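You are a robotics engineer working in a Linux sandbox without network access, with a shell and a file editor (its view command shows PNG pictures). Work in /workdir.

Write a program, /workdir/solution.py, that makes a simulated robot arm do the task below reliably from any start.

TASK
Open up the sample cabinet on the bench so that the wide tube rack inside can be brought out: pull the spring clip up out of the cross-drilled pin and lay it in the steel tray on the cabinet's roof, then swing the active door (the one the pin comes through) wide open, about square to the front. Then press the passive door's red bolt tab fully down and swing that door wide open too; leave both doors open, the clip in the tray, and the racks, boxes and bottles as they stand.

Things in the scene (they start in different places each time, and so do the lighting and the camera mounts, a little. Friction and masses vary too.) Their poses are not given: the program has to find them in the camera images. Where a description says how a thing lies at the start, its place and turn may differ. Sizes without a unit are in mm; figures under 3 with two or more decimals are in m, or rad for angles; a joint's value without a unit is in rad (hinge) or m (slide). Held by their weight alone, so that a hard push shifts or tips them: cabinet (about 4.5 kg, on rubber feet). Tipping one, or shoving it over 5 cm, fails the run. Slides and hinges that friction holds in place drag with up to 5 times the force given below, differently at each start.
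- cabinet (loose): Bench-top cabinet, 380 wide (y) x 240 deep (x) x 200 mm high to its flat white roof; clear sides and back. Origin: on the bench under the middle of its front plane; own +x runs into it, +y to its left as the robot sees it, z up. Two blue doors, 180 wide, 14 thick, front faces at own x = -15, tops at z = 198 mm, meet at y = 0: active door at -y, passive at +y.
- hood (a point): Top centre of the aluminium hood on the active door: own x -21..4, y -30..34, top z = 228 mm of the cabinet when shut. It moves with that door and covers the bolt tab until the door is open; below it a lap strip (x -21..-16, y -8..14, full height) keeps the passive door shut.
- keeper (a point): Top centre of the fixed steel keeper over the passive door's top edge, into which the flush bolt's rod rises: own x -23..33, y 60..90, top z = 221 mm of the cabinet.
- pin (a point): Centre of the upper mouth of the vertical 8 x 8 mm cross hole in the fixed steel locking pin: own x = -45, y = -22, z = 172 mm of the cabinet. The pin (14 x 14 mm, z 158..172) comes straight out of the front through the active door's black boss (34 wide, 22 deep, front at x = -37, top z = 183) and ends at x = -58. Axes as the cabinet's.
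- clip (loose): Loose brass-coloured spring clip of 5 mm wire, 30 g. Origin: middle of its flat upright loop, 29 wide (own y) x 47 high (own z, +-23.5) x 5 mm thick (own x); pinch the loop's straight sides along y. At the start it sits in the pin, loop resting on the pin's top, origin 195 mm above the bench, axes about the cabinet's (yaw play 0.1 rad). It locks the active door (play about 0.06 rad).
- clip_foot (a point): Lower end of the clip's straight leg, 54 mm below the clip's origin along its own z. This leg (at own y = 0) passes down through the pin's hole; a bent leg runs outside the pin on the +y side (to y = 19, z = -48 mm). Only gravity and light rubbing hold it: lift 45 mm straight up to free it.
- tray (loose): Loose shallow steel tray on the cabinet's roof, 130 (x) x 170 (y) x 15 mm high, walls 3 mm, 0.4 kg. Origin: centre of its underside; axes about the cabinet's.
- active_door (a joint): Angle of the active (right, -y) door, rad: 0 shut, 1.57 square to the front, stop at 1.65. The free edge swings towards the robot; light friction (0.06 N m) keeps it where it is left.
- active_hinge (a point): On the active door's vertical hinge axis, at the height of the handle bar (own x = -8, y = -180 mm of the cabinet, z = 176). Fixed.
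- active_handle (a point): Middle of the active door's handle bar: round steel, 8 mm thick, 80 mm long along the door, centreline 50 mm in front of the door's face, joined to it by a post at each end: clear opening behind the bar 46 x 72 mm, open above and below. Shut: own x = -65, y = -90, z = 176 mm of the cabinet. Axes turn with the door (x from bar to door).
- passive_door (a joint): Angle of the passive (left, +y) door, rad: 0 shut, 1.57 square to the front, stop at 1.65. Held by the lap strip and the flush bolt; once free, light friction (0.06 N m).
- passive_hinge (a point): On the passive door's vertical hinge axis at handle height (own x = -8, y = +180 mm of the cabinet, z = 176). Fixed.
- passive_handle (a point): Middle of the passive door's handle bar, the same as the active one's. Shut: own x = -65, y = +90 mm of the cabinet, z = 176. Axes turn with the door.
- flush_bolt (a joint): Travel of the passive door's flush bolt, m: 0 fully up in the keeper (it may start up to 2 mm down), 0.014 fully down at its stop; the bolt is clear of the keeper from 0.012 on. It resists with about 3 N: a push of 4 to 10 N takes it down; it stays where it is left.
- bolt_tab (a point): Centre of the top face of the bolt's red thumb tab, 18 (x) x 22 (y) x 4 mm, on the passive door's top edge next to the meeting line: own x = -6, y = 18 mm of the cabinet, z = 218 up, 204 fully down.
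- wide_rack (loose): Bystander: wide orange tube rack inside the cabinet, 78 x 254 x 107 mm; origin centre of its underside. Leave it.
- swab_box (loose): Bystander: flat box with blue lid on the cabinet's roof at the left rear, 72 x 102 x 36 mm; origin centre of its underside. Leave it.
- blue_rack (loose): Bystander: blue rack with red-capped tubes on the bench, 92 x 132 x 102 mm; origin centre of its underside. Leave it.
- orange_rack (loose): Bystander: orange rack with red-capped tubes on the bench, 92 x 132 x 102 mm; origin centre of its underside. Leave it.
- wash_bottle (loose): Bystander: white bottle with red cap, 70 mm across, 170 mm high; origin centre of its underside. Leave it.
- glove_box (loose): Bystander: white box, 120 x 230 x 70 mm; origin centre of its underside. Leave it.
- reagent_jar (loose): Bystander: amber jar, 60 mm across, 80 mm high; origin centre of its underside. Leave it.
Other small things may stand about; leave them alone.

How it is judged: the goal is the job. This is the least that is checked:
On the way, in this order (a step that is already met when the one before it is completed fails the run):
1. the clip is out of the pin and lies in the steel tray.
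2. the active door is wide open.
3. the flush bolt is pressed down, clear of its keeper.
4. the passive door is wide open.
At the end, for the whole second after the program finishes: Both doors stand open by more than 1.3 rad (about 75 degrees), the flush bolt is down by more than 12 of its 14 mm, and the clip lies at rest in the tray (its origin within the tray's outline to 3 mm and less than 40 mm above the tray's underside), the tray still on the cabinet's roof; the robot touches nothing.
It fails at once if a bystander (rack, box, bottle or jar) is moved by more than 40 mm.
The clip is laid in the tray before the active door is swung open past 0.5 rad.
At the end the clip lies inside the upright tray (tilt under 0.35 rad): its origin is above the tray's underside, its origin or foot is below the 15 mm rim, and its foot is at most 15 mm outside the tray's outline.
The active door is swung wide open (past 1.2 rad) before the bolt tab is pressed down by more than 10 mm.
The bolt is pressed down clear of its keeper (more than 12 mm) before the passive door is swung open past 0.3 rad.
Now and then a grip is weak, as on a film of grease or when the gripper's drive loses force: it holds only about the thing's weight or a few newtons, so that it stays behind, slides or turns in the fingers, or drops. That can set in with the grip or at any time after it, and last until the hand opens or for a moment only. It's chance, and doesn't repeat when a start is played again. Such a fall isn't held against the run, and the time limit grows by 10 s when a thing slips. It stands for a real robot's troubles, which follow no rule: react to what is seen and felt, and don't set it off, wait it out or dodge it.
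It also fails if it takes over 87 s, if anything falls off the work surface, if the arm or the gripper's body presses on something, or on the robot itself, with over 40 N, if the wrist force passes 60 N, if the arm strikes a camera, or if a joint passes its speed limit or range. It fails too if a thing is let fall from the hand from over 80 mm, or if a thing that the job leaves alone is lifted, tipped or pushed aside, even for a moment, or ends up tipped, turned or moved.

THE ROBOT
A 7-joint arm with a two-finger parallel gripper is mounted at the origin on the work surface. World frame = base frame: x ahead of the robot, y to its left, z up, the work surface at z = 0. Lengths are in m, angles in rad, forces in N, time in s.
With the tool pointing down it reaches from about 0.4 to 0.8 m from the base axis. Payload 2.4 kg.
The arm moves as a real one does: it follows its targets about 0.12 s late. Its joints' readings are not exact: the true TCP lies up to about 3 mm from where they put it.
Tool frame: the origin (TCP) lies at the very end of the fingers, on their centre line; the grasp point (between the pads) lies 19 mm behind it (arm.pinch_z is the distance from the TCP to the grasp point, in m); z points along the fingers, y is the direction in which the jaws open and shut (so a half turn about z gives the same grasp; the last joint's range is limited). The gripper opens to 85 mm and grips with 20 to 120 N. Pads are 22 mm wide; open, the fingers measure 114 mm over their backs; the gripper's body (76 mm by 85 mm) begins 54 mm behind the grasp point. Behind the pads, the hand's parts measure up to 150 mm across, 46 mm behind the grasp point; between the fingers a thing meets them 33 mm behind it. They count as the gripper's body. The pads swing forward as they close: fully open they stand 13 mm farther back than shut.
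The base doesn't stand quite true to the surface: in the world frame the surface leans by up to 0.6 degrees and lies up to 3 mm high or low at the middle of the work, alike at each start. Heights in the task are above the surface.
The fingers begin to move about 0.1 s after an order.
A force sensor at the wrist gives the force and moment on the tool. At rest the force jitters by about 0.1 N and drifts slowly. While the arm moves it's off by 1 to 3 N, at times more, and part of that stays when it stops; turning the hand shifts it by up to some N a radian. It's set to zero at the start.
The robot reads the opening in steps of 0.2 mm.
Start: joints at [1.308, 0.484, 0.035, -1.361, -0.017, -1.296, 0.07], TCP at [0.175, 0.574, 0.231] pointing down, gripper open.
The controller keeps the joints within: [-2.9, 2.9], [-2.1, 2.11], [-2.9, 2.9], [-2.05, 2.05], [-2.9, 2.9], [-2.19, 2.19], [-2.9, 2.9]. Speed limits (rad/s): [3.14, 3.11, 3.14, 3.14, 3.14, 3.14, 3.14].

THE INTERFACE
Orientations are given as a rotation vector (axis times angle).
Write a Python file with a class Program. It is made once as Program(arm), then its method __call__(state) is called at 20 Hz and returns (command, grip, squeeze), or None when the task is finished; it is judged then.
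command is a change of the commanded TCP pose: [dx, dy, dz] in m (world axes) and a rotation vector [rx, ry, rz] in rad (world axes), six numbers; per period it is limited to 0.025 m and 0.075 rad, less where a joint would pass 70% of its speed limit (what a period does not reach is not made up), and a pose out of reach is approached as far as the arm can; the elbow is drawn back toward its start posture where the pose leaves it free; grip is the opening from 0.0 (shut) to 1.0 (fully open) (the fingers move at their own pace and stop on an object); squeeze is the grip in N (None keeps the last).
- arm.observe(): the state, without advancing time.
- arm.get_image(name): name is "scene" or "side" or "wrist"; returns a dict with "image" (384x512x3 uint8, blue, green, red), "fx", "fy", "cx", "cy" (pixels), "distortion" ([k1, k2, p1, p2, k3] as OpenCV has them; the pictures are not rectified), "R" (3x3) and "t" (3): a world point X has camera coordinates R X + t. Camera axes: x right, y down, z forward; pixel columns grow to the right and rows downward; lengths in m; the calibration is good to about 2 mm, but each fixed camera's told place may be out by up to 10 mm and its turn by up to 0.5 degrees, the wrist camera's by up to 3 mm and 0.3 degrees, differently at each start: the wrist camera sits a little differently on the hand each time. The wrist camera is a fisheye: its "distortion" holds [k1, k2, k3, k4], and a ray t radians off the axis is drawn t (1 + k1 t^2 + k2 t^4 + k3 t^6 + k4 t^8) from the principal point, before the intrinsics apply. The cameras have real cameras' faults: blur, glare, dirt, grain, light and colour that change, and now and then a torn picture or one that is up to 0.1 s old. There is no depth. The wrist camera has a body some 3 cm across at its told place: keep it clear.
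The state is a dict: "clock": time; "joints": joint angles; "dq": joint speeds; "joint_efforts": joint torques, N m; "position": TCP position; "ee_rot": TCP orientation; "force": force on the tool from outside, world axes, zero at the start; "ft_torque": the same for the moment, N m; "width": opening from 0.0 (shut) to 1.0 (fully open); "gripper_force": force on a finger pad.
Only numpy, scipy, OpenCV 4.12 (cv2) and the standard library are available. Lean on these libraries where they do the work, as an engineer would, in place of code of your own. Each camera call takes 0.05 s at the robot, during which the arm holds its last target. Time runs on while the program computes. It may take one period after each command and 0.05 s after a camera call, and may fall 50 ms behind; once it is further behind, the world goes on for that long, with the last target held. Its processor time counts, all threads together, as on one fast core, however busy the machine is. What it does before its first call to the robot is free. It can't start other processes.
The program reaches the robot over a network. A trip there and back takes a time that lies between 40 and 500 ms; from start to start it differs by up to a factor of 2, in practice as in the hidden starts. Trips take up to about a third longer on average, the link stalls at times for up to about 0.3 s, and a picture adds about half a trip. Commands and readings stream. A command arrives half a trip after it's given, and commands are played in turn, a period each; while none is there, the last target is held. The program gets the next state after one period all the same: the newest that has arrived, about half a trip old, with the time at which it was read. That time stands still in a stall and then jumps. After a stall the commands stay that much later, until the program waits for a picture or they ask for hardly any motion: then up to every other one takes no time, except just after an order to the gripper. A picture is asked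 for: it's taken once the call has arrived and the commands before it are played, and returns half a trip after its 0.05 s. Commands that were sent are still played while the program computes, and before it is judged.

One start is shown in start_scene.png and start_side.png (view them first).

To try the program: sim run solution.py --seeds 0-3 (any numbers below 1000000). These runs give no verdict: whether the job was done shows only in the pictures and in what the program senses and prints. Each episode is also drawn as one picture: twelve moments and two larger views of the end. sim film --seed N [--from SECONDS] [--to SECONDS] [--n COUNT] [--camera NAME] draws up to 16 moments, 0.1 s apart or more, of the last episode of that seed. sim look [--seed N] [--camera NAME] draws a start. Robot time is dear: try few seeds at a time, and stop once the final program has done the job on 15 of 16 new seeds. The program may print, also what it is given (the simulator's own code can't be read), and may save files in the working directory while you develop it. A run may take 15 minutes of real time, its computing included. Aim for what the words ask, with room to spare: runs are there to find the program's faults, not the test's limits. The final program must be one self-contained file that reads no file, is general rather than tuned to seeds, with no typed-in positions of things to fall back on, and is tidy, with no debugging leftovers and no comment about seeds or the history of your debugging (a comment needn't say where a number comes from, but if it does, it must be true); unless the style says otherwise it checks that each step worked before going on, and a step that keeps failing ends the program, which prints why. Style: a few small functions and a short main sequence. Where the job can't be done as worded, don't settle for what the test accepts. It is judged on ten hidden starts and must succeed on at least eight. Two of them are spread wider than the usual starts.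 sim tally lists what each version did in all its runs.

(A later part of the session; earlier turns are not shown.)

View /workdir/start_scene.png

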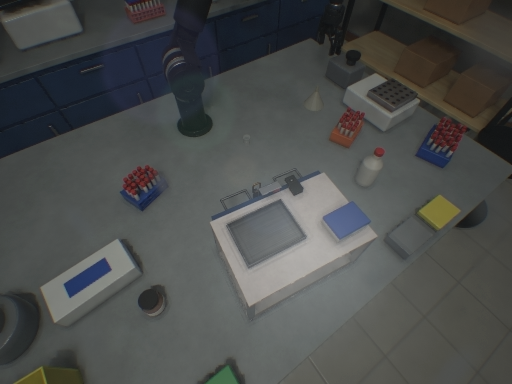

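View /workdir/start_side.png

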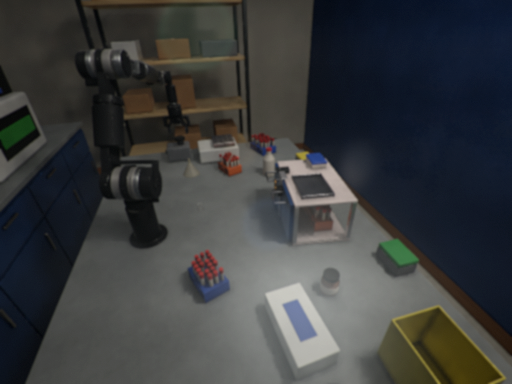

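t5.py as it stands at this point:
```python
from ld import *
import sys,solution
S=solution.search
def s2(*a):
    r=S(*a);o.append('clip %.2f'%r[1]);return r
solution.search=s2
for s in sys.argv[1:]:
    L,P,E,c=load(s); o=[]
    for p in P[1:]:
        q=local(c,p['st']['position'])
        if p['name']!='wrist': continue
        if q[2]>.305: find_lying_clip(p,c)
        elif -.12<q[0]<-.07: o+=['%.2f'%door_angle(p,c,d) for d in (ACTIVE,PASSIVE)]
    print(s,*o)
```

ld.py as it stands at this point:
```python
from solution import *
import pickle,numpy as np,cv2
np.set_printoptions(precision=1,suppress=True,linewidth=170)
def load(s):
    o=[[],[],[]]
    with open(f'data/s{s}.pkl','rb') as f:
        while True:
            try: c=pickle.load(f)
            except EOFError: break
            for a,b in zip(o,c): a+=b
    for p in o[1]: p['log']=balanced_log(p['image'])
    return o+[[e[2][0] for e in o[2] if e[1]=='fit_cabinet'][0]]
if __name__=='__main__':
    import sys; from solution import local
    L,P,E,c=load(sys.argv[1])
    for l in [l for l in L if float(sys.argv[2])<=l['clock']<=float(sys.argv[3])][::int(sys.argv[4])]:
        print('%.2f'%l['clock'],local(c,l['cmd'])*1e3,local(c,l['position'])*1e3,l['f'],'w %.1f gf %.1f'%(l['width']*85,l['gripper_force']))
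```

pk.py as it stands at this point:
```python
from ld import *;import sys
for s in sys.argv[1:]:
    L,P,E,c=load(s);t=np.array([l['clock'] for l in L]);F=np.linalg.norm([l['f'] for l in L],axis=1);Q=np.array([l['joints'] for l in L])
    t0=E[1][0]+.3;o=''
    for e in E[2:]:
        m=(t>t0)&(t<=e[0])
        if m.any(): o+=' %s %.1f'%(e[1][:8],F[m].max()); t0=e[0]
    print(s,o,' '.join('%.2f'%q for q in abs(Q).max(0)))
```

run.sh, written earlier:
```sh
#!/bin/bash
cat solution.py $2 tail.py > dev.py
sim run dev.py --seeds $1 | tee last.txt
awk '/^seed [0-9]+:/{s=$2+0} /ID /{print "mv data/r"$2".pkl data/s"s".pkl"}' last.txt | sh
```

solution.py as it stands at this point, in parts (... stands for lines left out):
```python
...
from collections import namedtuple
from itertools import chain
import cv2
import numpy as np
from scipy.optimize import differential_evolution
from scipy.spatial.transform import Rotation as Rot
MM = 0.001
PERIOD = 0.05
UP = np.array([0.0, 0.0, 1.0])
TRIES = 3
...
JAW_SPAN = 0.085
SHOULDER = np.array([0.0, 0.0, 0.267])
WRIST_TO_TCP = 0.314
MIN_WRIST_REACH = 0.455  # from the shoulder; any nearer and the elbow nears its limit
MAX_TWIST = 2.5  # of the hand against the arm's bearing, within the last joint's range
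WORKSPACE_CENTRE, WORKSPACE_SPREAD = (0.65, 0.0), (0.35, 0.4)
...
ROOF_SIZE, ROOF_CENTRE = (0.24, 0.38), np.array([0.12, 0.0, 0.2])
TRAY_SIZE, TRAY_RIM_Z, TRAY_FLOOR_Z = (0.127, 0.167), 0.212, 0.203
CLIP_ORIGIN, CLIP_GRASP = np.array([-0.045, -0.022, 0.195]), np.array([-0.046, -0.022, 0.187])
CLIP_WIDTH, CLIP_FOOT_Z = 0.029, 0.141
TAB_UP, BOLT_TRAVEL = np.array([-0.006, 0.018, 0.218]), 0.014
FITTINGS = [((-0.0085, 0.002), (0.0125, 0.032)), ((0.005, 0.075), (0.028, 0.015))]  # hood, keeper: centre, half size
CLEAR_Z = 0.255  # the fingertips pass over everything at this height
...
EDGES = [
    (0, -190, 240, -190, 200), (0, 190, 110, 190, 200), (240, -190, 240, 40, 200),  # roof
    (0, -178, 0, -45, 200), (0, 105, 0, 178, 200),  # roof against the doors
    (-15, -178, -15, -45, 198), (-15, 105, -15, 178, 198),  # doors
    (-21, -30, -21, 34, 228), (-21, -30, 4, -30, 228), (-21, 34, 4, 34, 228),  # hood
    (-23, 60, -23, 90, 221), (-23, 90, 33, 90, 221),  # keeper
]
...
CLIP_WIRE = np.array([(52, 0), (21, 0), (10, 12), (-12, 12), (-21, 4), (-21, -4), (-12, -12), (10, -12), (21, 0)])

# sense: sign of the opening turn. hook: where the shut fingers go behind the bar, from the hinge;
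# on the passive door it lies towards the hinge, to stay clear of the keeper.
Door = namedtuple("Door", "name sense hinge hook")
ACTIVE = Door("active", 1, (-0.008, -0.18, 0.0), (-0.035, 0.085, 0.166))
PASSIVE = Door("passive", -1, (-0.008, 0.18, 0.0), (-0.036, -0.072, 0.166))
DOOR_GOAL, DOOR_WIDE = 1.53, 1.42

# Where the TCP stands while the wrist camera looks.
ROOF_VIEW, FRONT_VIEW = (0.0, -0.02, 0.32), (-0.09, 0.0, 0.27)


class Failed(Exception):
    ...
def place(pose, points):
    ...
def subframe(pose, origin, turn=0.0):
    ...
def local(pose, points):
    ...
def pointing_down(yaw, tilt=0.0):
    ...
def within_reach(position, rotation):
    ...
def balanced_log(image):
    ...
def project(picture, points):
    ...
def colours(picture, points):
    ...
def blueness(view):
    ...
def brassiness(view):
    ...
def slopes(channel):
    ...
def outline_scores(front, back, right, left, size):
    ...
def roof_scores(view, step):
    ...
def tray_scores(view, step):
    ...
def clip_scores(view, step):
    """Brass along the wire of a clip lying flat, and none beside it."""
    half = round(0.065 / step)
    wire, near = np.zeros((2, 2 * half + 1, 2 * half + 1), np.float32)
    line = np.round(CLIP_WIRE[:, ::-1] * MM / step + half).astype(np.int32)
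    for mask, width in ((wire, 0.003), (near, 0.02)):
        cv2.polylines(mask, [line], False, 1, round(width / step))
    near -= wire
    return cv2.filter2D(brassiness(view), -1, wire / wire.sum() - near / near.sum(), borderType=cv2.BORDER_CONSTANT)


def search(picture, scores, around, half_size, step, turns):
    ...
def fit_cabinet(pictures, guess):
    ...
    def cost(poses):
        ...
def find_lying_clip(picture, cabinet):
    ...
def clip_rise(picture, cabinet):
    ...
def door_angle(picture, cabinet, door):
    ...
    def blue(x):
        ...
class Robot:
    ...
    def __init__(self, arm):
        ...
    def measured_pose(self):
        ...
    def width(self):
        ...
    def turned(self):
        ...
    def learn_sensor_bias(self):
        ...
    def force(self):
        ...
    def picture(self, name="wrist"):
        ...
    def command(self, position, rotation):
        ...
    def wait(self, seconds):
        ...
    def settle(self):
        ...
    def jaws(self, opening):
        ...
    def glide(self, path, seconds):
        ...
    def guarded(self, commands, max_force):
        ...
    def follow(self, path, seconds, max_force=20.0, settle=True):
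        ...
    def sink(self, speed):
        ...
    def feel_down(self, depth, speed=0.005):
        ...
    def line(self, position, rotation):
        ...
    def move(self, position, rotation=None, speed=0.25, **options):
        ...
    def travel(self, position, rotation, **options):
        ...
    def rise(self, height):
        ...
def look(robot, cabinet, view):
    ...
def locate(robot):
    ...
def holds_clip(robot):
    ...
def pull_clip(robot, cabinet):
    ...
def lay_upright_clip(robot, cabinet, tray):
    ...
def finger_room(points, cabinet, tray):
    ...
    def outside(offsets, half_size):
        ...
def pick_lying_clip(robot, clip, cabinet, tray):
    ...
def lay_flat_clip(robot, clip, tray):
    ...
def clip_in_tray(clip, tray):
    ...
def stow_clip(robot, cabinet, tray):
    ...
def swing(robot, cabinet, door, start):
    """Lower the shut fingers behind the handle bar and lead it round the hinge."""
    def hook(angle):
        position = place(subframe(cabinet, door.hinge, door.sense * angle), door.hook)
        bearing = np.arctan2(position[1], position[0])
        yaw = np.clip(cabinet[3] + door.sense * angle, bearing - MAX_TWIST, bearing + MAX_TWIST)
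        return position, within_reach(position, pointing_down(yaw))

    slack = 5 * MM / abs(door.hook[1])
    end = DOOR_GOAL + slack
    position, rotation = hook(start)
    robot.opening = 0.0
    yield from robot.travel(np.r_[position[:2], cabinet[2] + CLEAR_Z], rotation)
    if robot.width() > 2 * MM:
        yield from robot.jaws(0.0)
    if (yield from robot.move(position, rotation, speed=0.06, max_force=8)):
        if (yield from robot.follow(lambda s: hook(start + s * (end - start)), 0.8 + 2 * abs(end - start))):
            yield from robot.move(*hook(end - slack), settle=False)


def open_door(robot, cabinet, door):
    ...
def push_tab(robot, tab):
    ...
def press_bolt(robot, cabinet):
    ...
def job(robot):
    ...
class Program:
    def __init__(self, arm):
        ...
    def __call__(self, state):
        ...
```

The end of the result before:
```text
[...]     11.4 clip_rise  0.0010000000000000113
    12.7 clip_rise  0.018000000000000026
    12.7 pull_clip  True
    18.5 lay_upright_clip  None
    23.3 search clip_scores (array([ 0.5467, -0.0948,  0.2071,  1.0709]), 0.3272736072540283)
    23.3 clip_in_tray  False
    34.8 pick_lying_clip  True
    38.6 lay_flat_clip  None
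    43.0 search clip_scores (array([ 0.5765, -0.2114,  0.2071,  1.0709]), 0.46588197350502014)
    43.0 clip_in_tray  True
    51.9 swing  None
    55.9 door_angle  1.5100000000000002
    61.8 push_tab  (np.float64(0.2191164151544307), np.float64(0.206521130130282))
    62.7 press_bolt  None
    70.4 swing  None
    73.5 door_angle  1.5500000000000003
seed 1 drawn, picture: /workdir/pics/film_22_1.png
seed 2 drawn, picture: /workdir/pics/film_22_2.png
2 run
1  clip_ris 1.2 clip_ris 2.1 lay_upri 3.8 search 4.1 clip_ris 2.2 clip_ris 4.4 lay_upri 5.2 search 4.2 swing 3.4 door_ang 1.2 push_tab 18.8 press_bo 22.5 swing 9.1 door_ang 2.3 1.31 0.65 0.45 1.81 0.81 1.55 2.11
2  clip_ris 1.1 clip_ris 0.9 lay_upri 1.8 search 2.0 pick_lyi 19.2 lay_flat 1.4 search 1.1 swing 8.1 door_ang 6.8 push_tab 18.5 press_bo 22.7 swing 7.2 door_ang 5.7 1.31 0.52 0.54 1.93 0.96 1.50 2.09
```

```bash
cd /workdir; python3 - <<'E'
s=open('solution.py').read()
def rep(a,b):
    global s
    assert s.count(a)==1,a
    s=s.replace(a,b)
rep('''    return cv2.filter2D(brassiness(view), -1,''','''    thin = cv2.morphologyEx(brassiness(view), cv2.MORPH_TOPHAT, np.ones((7, 7)))
    return cv2.filter2D(thin, -1,''')
rep("    slack = 5 * MM / abs(door.hook[1])\n","    slack = (door.hook[0] - HOOK_ON_BAR) / abs(door.hook[1])  # the turn before the fingers meet the bar\n")
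rep("DOOR_GOAL, DOOR_WIDE = 1.53, 1.42","HOOK_ON_BAR = -0.042  # the hook's x when the pads' edges touch the bar\nDOOR_GOAL, DOOR_WIDE = 1.525, 1.42")
open('solution.py','w').write(s)
E
python3 t5.py 0 1 2 3 4 A1 A2 A3 A4; sed -n '/- motion/,$p' solution.py
cat > chk.py <<'E'
from ld import *
import sys
o=[]
for s in sys.argv[1:]:
    L,P,E,c=load(s); w=[p for p in P if p['name']=='wrist']; v=[p for p in w if local(c,p['st']['position'])[2]>.305][-1]
    d=np.clip(abs(P[0]['log']-P[-1]['log'])*300,0,255).astype('u1')
    o.append(np.hstack([P[-1]['image'][70:350,30:480],d[70:350,30:480],v['image'][:280,60:460],w[-1]['image'][20:300,60:460]]))
cv2.imwrite('m.png',np.vstack(o))
E
cat > summ.sh <<'E'
grep -v 'drawn\|ID ' last.txt | sed -E 's/np.float64|array|\(forces smoothed.*limit\)//g; s/([0-9]\.[0-9]{4})[0-9]+/\1/g; s/ +/ /g' | tr -d '\n' | sed 's/seed /\n\nseed /g'; echo
E
./run.sh 100-105 >/dev/null; sh summ.sh; python3 pk.py 10{0..5}; python3 chk.py 10{0..5}
```

View /workdir/m.png

```text
0 clip 0.07 0.00 -0.01 clip 0.08 clip 0.46 1.50 0.00 1.50 1.55
1 clip 0.07 0.01 -0.01 clip 0.08 clip 0.52 1.50 -0.01 1.50 1.58
2 clip 0.07 0.00 -0.01 clip 0.32 clip 0.46 1.51 -0.01 1.51 1.55
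3 clip 0.16 0.02 -0.01 clip 0.38 clip 0.53 1.51 -0.01 1.51 1.56
4 clip 0.06 0.00 0.00 clip 0.54 clip 0.48 1.52 0.00 1.52 1.56
A1 clip 0.06 0.01 -0.01 clip 0.51 1.51 -0.01 1.51 1.59
A2 clip 0.07 0.00 -0.01 clip 0.40 1.53 -0.01 1.53 1.58
A3 clip 0.12 0.02 0.00 clip 0.49 1.54 -0.01 1.54 1.59
A4 clip 0.06 0.01 0.00 clip 0.51 1.54 0.00 1.53 1.58
# ---------------------------------------------------------------- motion

class Robot:
    """The newest state, the commanded pose and grip, and the basic motions."""

    def __init__(self, arm):
        self.arm = arm
        self.state = arm.observe()
        self.position, self.rotation = self.measured_pose()
        self.start_rotation = self.rotation
        self.sensor_bias = np.zeros(3)
        self.opening, self.squeeze = JAW_SPAN, 30.0

    def measured_pose(self):
        return np.array(self.state["position"]), Rot.from_rotvec(self.state["ee_rot"])

    def width(self):
        return self.state["width"] * JAW_SPAN

    def turned(self):
        return self.measured_pose()[1].as_matrix() - self.start_rotation.as_matrix()

    def learn_sensor_bias(self):
        """With the hand free and turned since the start, find the force offset that turns with it."""
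        self.sensor_bias = np.linalg.lstsq(self.turned(), self.state["force"], rcond=0.3)[0]

    def force(self):
        return self.state["force"] - self.turned() @ self.sensor_bias

    def picture(self, name="wrist"):
        picture = self.arm.get_image(name)
        return {**picture, "log": balanced_log(picture["image"])}

    def command(self, position, rotation):
        change = np.r_[position - self.position, (rotation * self.rotation.inv()).as_rotvec()]
        self.position, self.rotation = position, rotation
        return change, self.opening / JAW_SPAN, self.squeeze

    def wait(self, seconds):
        """Hold still for this long by the robot's clock, which stands still while the link stalls."""
        end = self.state["clock"] + seconds
        while self.state["clock"] < end:
            yield self.command(self.position, self.rotation)

    def settle(self):
        """Wait for the arm to arrive; if it stops short, go on from where it is."""
        end = self.state["clock"] + 1.5
        while self.state["clock"] < end:
            yield self.command(self.position, self.rotation)
            position, rotation = self.measured_pose()
            if (np.linalg.norm(position - self.position) < 2 * MM and np.abs(self.state["dq"]).max() < 0.03
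                    and (rotation * self.rotation.inv()).magnitude() < 0.01):
                return
        self.position, self.rotation = self.measured_pose()

    def jaws(self, opening):
        """Set the opening and wait until the fingers stand still."""
        self.opening = opening
        yield from self.wait(0.5)
        for _ in range(10):
            before = self.width()
            yield from self.wait(0.15)
            if abs(self.width() - before) < 0.5 * MM:
                return

    def glide(self, path, seconds):
        for phase in np.linspace(0, np.pi, int(seconds / PERIOD) + 2)[1:]:
            yield self.command(*path((1 - np.cos(phase)) / 2))

    def guarded(self, commands, max_force):
        """Play the commands; if the force changes by more than max_force, give way and return False."""
        free = self.force()
        for command in commands:
            yield command
            if np.linalg.norm(self.force() - free) > max_force:
                yield from self.glide(self.line(*self.measured_pose()), 0.15)
                yield from self.wait(0.5)
                yield from self.settle()
                return False
        return True

    def follow(self, path, seconds, max_force=20.0, settle=True):
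        """Run smoothly along path(0..1); False if a force stopped it."""
        return (yield from self.guarded(chain(self.glide(path, seconds), self.settle() if settle else ()), max_force))

    def sink(self, speed):
        return self.command(self.position - speed * PERIOD * UP, self.rotation)

    def feel_down(self, depth, speed=0.005):
        """Creep down until the fingers touch something."""
        yield from self.guarded((self.sink(speed) for _ in range(round(depth / speed / PERIOD))), 2.0)

    def line(self, position, rotation):
        start, start_rotation = self.position, self.rotation
        turn = (rotation * start_rotation.inv()).as_rotvec()
        return lambda s: (start + s * (position - start), Rot.from_rotvec(s * turn) * start_rotation)

    def move(self, position, rotation=None, speed=0.25, **options):
        """Go straight to a pose at this mean speed; False if a force stopped it."""
        rotation = self.rotation if rotation is None else rotation
        turn = (rotation * self.rotation.inv()).magnitude()
        seconds = max(np.linalg.norm(position - self.position) / speed, turn / 0.78, 0.4)
        return (yield from self.follow(self.line(position, rotation), seconds, **options))

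    def travel(self, position, rotation, **options):
        """A move through what must be free space."""
        if not (yield from self.move(position, within_reach(position, rotation), **options)):
            raise Failed("the hand met something on its way")

    def rise(self, height):
        if self.position[2] < height:
            yield from self.move(np.r_[self.position[:2], height], speed=0.13, max_force=np.inf, settle=False)


def look(robot, cabinet, view):
    yield from robot.rise(cabinet[2] + CLEAR_Z)
    yield from robot.travel(place(cabinet, view), pointing_down(cabinet[3]))
    return robot.picture()


# ---------------------------------------------------------------- the steps

def locate(robot):
    """Poses of the cabinet and of the tray's floor: roughly from the scene camera, then from the wrist."""
    for _ in range(TRIES):
        roof, score = search(robot.picture("scene"), roof_scores, np.array([*WORKSPACE_CENTRE, ROOF_CENTRE[2], 0]),
                             np.divide(ROOF_SIZE, 2) + WORKSPACE_SPREAD, 0.005, np.arange(-0.9, 0.9, 0.04))
        if score < 0.25:
            continue
        guess = subframe(roof, -ROOF_CENTRE)
        yield from robot.rise(ROOF_VIEW[2])
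        above = yield from look(robot, guess, ROOF_VIEW)
        front = yield from look(robot, guess, FRONT_VIEW)
        robot.learn_sensor_bias()
        cabinet, score = fit_cabinet([above, front], guess)
        rim, tray_score = search(above, tray_scores, subframe(cabinet, (*ROOF_CENTRE[:2], TRAY_RIM_Z)),
                                 (0.21, 0.23), 0.0025, np.arange(-np.pi / 2, np.pi / 2, 0.05))
        if score > 0.2 and tray_score > 0.2:
            return cabinet, subframe(rim, (0, 0, TRAY_FLOOR_Z - TRAY_RIM_Z))
    raise Failed("cannot find the cabinet and its tray")


def holds_clip(robot):
    return abs(robot.width() - CLIP_WIDTH) < 8 * MM


def pull_clip(robot, cabinet):
    """Pinch the loop and start the clip up out of the pin; True if it comes along firmly."""
    grasp = place(cabinet, CLIP_GRASP)
    robot.opening = CLIP_WIDTH + 0.026
    yield from robot.travel(grasp + 0.055 * UP, pointing_down(cabinet[3]), settle=False)
    if not (yield from robot.move(grasp, within_reach(grasp, robot.rotation), speed=0.06, max_force=8)):
        return False
    yield from robot.jaws(0.0)
    if not holds_clip(robot):
        return False
    # Halfway out the pin still guides the clip, so a grip that gives way here can be taken again.
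    halfway, before = 0.02, clip_rise(robot.picture(), cabinet)
    lifted = yield from robot.move(grasp + halfway * UP, speed=0.04, max_force=15)
    after = clip_rise(robot.picture(), cabinet)
    slid = None not in (before, after) and after - before < halfway - 4 * MM
    if lifted and holds_clip(robot) and not slid and robot.state["gripper_force"] > robot.squeeze / 2:
        return True
    if holds_clip(robot):
        yield from robot.move(grasp + halfway / 2 * UP, speed=0.03, max_force=4)
    return False


def lay_upright_clip(robot, cabinet, tray):
    """Carry the hanging clip over the tray, tip it over sideways and set its foot on the floor."""
    overhang, tilt = CLIP_GRASP[2] - CLIP_FOOT_Z, 1.0
    height = cabinet[2] + CLEAR_Z + overhang
    yield from robot.rise(height)
    yield from robot.travel(np.r_[tray[:2], height - 0.01], robot.rotation, speed=0.2, settle=False)
    if holds_clip(robot):
        lying = np.r_[tray[:3], np.arctan2(tray[1], tray[0]) + 1.2]
        release = place(lying, (-0.008, 0, overhang * np.cos(tilt) + 3 * MM))
        yield from robot.travel(release + 0.03 * UP, pointing_down(lying[3], tilt))
        yield from robot.move(release, speed=0.03, max_force=4)


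def finger_room(points, cabinet, tray):
    """Least level distance from the points to the tray's wall, the hood and the keeper."""
    def outside(offsets, half_size):
        return (np.abs(offsets) - half_size).max(1)

    wall = np.abs(outside(local(tray, points)[:, :2], np.divide(TRAY_SIZE, 2)))
    return np.min([wall, *(outside(local(cabinet, points)[:, :2] - centre, half) for centre, half in FITTINGS)])


def pick_lying_clip(robot, clip, cabinet, tray):
    """Pinch a fallen clip across its loop, or by one side of it if the other is hemmed in; True if it is held."""
    left, right = (finger_room(place(clip, [(x, side * 0.026, 0) for x in (-0.008, 0, 0.008)]), cabinet, tray)
                   for side in (1, -1))
    needed = 8 * MM
    if (left > needed) == (right > needed):
        grasp, robot.opening, lift = clip[:3], CLIP_WIDTH + 0.014, 2.5 * MM
    else:
        grasp, robot.opening, lift = place(clip, (0, np.sign(left - right) * 0.012, 0)), 0.017, 1.2 * MM
    hover = 0.014 if max(left, right) > needed else 0.03
    bearing = np.arctan2(clip[1], clip[0])
    yaw = bearing + (clip[3] - bearing + np.pi / 2) % np.pi - np.pi / 2
    yield from robot.travel(grasp + 0.05 * UP, pointing_down(yaw))
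    if (yield from robot.move(grasp + hover * UP, speed=0.03, max_force=4)):
        yield from robot.feel_down(hover + 0.014)
    yield from robot.move(robot.position + lift * UP, settle=False)  # the pads swing down as they close
    yield from robot.jaws(0.0)
    return robot.width() > 2 * MM


def lay_flat_clip(robot, clip, tray):
    """Carry a clip that was just picked up lying to the middle of the tray's floor."""
    shift = tray[:2] - place(clip, (0.015, 0, 0))[:2]
    release = np.r_[robot.position[:2] + shift, tray[2] + 3 * MM]
    yield from robot.rise(release[2] + 0.04)
    yield from robot.travel(release + 0.04 * UP, robot.rotation, speed=0.12)
    yield from robot.move(release, speed=0.025, max_force=4)


def clip_in_tray(clip, tray):
    return (np.abs(local(tray, place(clip, np.pad(CLIP_WIRE * MM, ((0, 0), (0, 1)))))[:, :2])
            < np.divide(TRAY_SIZE, 2)).all()


def stow_clip(robot, cabinet, tray):
    """Take the clip from the pin, or from where it fell on the roof, until it is seen lying in the tray."""
    fallen = None
    for _ in range(TRIES + 1):
        if fallen is None:
            if (yield from pull_clip(robot, cabinet)):
                yield from lay_upright_clip(robot, cabinet, tray)
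        elif (yield from pick_lying_clip(robot, fallen, cabinet, tray)):
            yield from lay_flat_clip(robot, fallen, tray)
        yield from robot.jaws(robot.width() + 0.015)
        yield from robot.rise(tray[2] + 0.08)
        fallen = find_lying_clip((yield from look(robot, cabinet, ROOF_VIEW)), cabinet)
        if fallen is not None and clip_in_tray(fallen, tray):
            return
    raise Failed("cannot get the clip into the tray; " +
                 ("it is stuck in the pin or fell off the cabinet" if fallen is None else "it lies on the roof"))


def swing(robot, cabinet, door, start):
    """Lower the shut fingers behind the handle bar and lead it round the hinge."""
    def hook(angle):
        position = place(subframe(cabinet, door.hinge, door.sense * angle), door.hook)
        bearing = np.arctan2(position[1], position[0])
        yaw = np.clip(cabinet[3] + door.sense * angle, bearing - MAX_TWIST, bearing + MAX_TWIST)
        return position, within_reach(position, pointing_down(yaw))

    slack = (door.hook[0] - HOOK_ON_BAR) / abs(door.hook[1])  # the turn before the fingers meet the bar
    end = DOOR_GOAL + slack
    position, rotation = hook(start)
    robot.opening = 0.0
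    yield from robot.travel(np.r_[position[:2], cabinet[2] + CLEAR_Z], rotation)
    if robot.width() > 2 * MM:
        yield from robot.jaws(0.0)
    if (yield from robot.move(position, rotation, speed=0.06, max_force=8)):
        if (yield from robot.follow(lambda s: hook(start + s * (end - start)), 0.8 + 2 * abs(end - start))):
            yield from robot.move(*hook(end - slack), settle=False)


def open_door(robot, cabinet, door):
    angle = 0.0
    for _ in range(TRIES):
        yield from swing(robot, cabinet, door, angle)
        angle = door_angle((yield from look(robot, cabinet, FRONT_VIEW)), cabinet, door)
        if angle > DOOR_WIDE:
            return
    raise Failed(f"the {door.name} door stays at {angle:.2f} rad")


def push_tab(robot, tab):
    """Push down on the tab with the shut fingers: heights of the first touch and of the hard stop, or None."""
    yield from robot.wait(0.2)
    free, touch = robot.force()[2], None
    while robot.position[2] > tab[2] - BOLT_TRAVEL - 0.012:
        push, height = robot.force()[2] - free, robot.state["position"][2]
        if touch is None and push > 2:
            touch = height
        if push > 18:
            return touch, height
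        # Creep near the stop: the force is read late, and the arm is stiff.
        near_stop = robot.position[2] < max(touch or tab[2], tab[2] - 3 * MM) - 0.012
        yield robot.sink(0.002 if near_stop else 0.01)
    return None


def press_bolt(robot, cabinet):
    """Press until the bolt has been felt to travel and then to stop."""
    tab, top = place(cabinet, TAB_UP), -np.inf
    for _ in range(TRIES):
        yield from robot.travel(np.r_[tab[:2], cabinet[2] + CLEAR_Z], pointing_down(cabinet[3]), settle=False)
        yield from robot.travel(tab + 6 * MM * UP, robot.rotation, speed=0.06)
        felt = yield from push_tab(robot, tab)
        yield from robot.rise(cabinet[2] + CLEAR_Z)
        yield from robot.settle()
        if felt:
            top = max(top, felt[0])
            if top - felt[1] > BOLT_TRAVEL - 3.5 * MM:
                return
    raise Failed("the bolt does not go down to its stop")


def job(robot):
    cabinet, tray = yield from locate(robot)
    yield from stow_clip(robot, cabinet, tray)
    yield from open_door(robot, cabinet, ACTIVE)
    yield from press_bolt(robot, cabinet)
    yield from open_door(robot, cabinet, PASSIVE)


class Program:
    def __init__(self, arm):
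        self.robot = Robot(arm)
        self.commands = job(self.robot)

    def __call__(self, state):
        self.robot.state = state
        try:
            return next(self.commands, None)
        except Failed as reason:
            print(f"Stopped: {reason}")
            return None


seed 100: ran (55.09 s, 0.72 s of it while the program computed) peaks : {'wrist_N': 22.54, 'joint_speed': 0.55} printed: 0.0 search roof_scores (([ 0.7297, 0.0129, 0.2 , -0.22 ]), 0.4669) 7.7 fit_cabinet (([ 0.6058, 0.0318, 0.0037, -0.2117]), (0.3964)) 7.7 search tray_scores (([ 0.7042, -0.0472, 0.2157, 0.9675]), 0.3676) 10.9 clip_rise 0.0020 12.1 clip_rise 0.0215 12.1 pull_clip True 17.9 lay_upright_clip None 21.6 search clip_scores (([ 0.6951, -0.0641, 0.2077, 1.2467]), 0.5362) 21.6 clip_in_tray True 30.7 swing None 33.9 door_angle 1.5400 39.8 push_tab ((0.2189), (0.2065)) 40.7 press_bolt None 49.5 swing None 52.9 door_angle 1.5500

seed 101: ran (51.88 s, 0.67 s of it while the program computed) peaks : {'wrist_N': 21.0, 'joint_speed': 0.59} printed: 0.0 search roof_scores (([0.6332, 0.029 , 0.2 , 0.06 ]), 0.5020) 7.0 fit_cabinet (([0.5099, 0.0202, 0.0043, 0.0389]), (0.4321)) 7.0 search tray_scores (([ 0.6139, -0.0513, 0.2163, 1.2681]), 0.3908) 10.3 clip_rise 0.0005 11.5 clip_rise 0.0195 11.5 pull_clip True 16.7 lay_upright_clip None 21.2 search clip_scores (([ 0.6041, -0.0681, 0.2083, 1.1973]), 0.4798) 21.2 clip_in_tray True 28.9 swing None 32.5 door_angle 1.6200 38.3 push_tab ((0.2199), (0.2066)) 39.1 press_bolt None 47.0 swing None 50.0 door_angle 1.5600

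seed 102: ran (52.91 s, 0.67 s of it while the program computed) peaks : {'wrist_N': 21.51, 'joint_speed': 0.62} printed: 0.0 search roof_scores (([ 0.6132, 0.0338, 0.2 , -0.1 ]), 0.4957) 6.3 fit_cabinet (([ 0.5041, 0.0423, 0.0013, -0.0931]), (0.3732)) 6.3 search tray_scores (([ 0.5997, -0.0338, 0.2133, -1.2139]), 0.3363) 9.2 clip_rise 0.0005 10.2 clip_rise 0.0195 10.2 pull_clip True 15.9 lay_upright_clip None 20.7 search clip_scores (([ 0.5933, -0.0516, 0.2053, 1.2653]), 0.3010) 20.7 clip_in_tray True 28.7 swing None 32.8 door_angle 1.5200 38.2 push_tab ((0.2196), (0.2067)) 39.0 press_bolt None 47.9 swing None 51.0 door_angle 1.5500

seed 103: ran (55.75 s, 0.63 s of it while the program computed) peaks : {'wrist_N': 21.25, 'joint_speed': 0.56} printed: 0.0 search roof_scores (([0.6629, 0.0877, 0.2 , 0.14 ]), 0.5006) 6.8 fit_cabinet (([0.5408, 0.0749, 0.0039, 0.1505]), (0.4002)) 6.8 search tray_scores (([0.6632, 0.0123, 0.2159, 0.3297]), 0.3546) 9.9 clip_rise 0.0005 11.1 clip_rise 0.0200 11.1 pull_clip True 16.4 lay_upright_clip None 20.9 search clip_scores (([ 0.6577, -0.006 , 0.2079, 1.3089]), 0.4899) 20.9 clip_in_tray True 30.4 swing None 34.6 door_angle 1.5300 40.9 push_tab ((0.2200), (0.2066)) 41.7 press_bolt None 50.5 swing None 53.7 door_angle 1.5400

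seed 104: ran (54.53 s, 0.74 s of it while the program computed) peaks : {'wrist_N': 21.77, 'joint_speed': 0.53} printed: 0.0 search roof_scores (([ 0.7005, -0.0854, 0.2 , -0.18 ]), 0.5140) 8.0 fit_cabinet (([ 0.579 , -0.0648, 0.0043, -0.1714]), (0.4456)) 8.0 search tray_scores (([ 0.6805, -0.1382, 0.2163, -1.7422]), 0.3934) 11.1 clip_rise 0.0005 12.2 clip_rise 0.0195 12.2 pull_clip True 17.8 lay_upright_clip None 21.4 search clip_scores (([ 0.6681, -0.1536, 0.2083, 1.087 ]), 0.4611) 21.4 clip_in_tray True 30.2 swing None 33.4 door_angle 1.5900 39.6 push_tab ((0.2202), (0.2064)) 40.5 press_bolt None 49.2 swing None 52.4 door_angle 1.5600

seed 105: ran (53.82 s, 0.69 s of it while the program computed) peaks : {'wrist_N': 21.68, 'joint_speed': 0.55} printed: 0.0 search roof_scores (([ 0.6811, 0.0544, 0.2 , -0.02 ]), 0.4495) 7.0 fit_cabinet (([0.5705, 0.0465, 0.0049, 0.001 ]), (0.4232)) 7.0 search tray_scores (([ 0.6875, -0.0284, 0.2169, 1.5302]), 0.3959) 10.0 clip_rise 0.0015 11.4 clip_rise 0.0210 11.4 pull_clip True 17.1 lay_upright_clip None 20.8 search clip_scores (([ 0.6807, -0.049 , 0.2089, 1.2594]), 0.4562) 20.8 clip_in_tray True 29.6 swing None 32.8 door_angle 1.5500 39.0 push_tab ((0.2198), (0.2066)) 39.9 press_bolt None 48.5 swing None 51.7 door_angle 1.52006 run
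100  clip_ris 1.2 clip_ris 1.3 lay_upri 1.6 search 1.3 swing 5.2 door_ang 1.9 push_tab 18.3 press_bo 22.8 swing 5.7 door_ang 1.5 1.31 0.72 0.52 1.80 0.75 1.61 2.29
101  clip_ris 2.0 clip_ris 1.2 lay_upri 2.1 search 2.1 swing 6.9 door_ang 5.9 push_tab 18.5 press_bo 21.3 swing 7.0 door_ang 1.8 1.31 0.54 0.40 1.90 0.91 1.50 2.10
102  clip_ris 1.9 clip_ris 0.9 lay_upri 2.4 search 1.5 swing 7.3 door_ang 1.5 push_tab 18.6 press_bo 21.7 swing 5.5 door_ang 1.4 1.31 0.52 0.42 1.98 0.93 1.50 2.26
103  clip_ris 1.4 clip_ris 1.1 lay_upri 1.8 search 1.7 swing 9.6 door_ang 5.6 push_tab 18.1 press_bo 20.9 swing 5.1 door_ang 1.9 1.31 0.61 0.41 1.81 0.84 1.53 2.06
104  clip_ris 1.5 clip_ris 1.0 lay_upri 1.6 search 1.7 swing 7.1 door_ang 2.4 push_tab 18.5 press_bo 22.0 swing 7.0 door_ang 3.0 1.31 0.69 0.48 1.76 0.78 1.58 2.10
105  clip_ris 2.8 clip_ris 3.6 lay_upri 6.4 search 6.7 swing 7.4 door_ang 5.3 push_tab 18.5 press_bo 21.7 swing 4.5 door_ang 2.2 1.31 0.68 0.46 1.79 0.79 1.57 2.13
```

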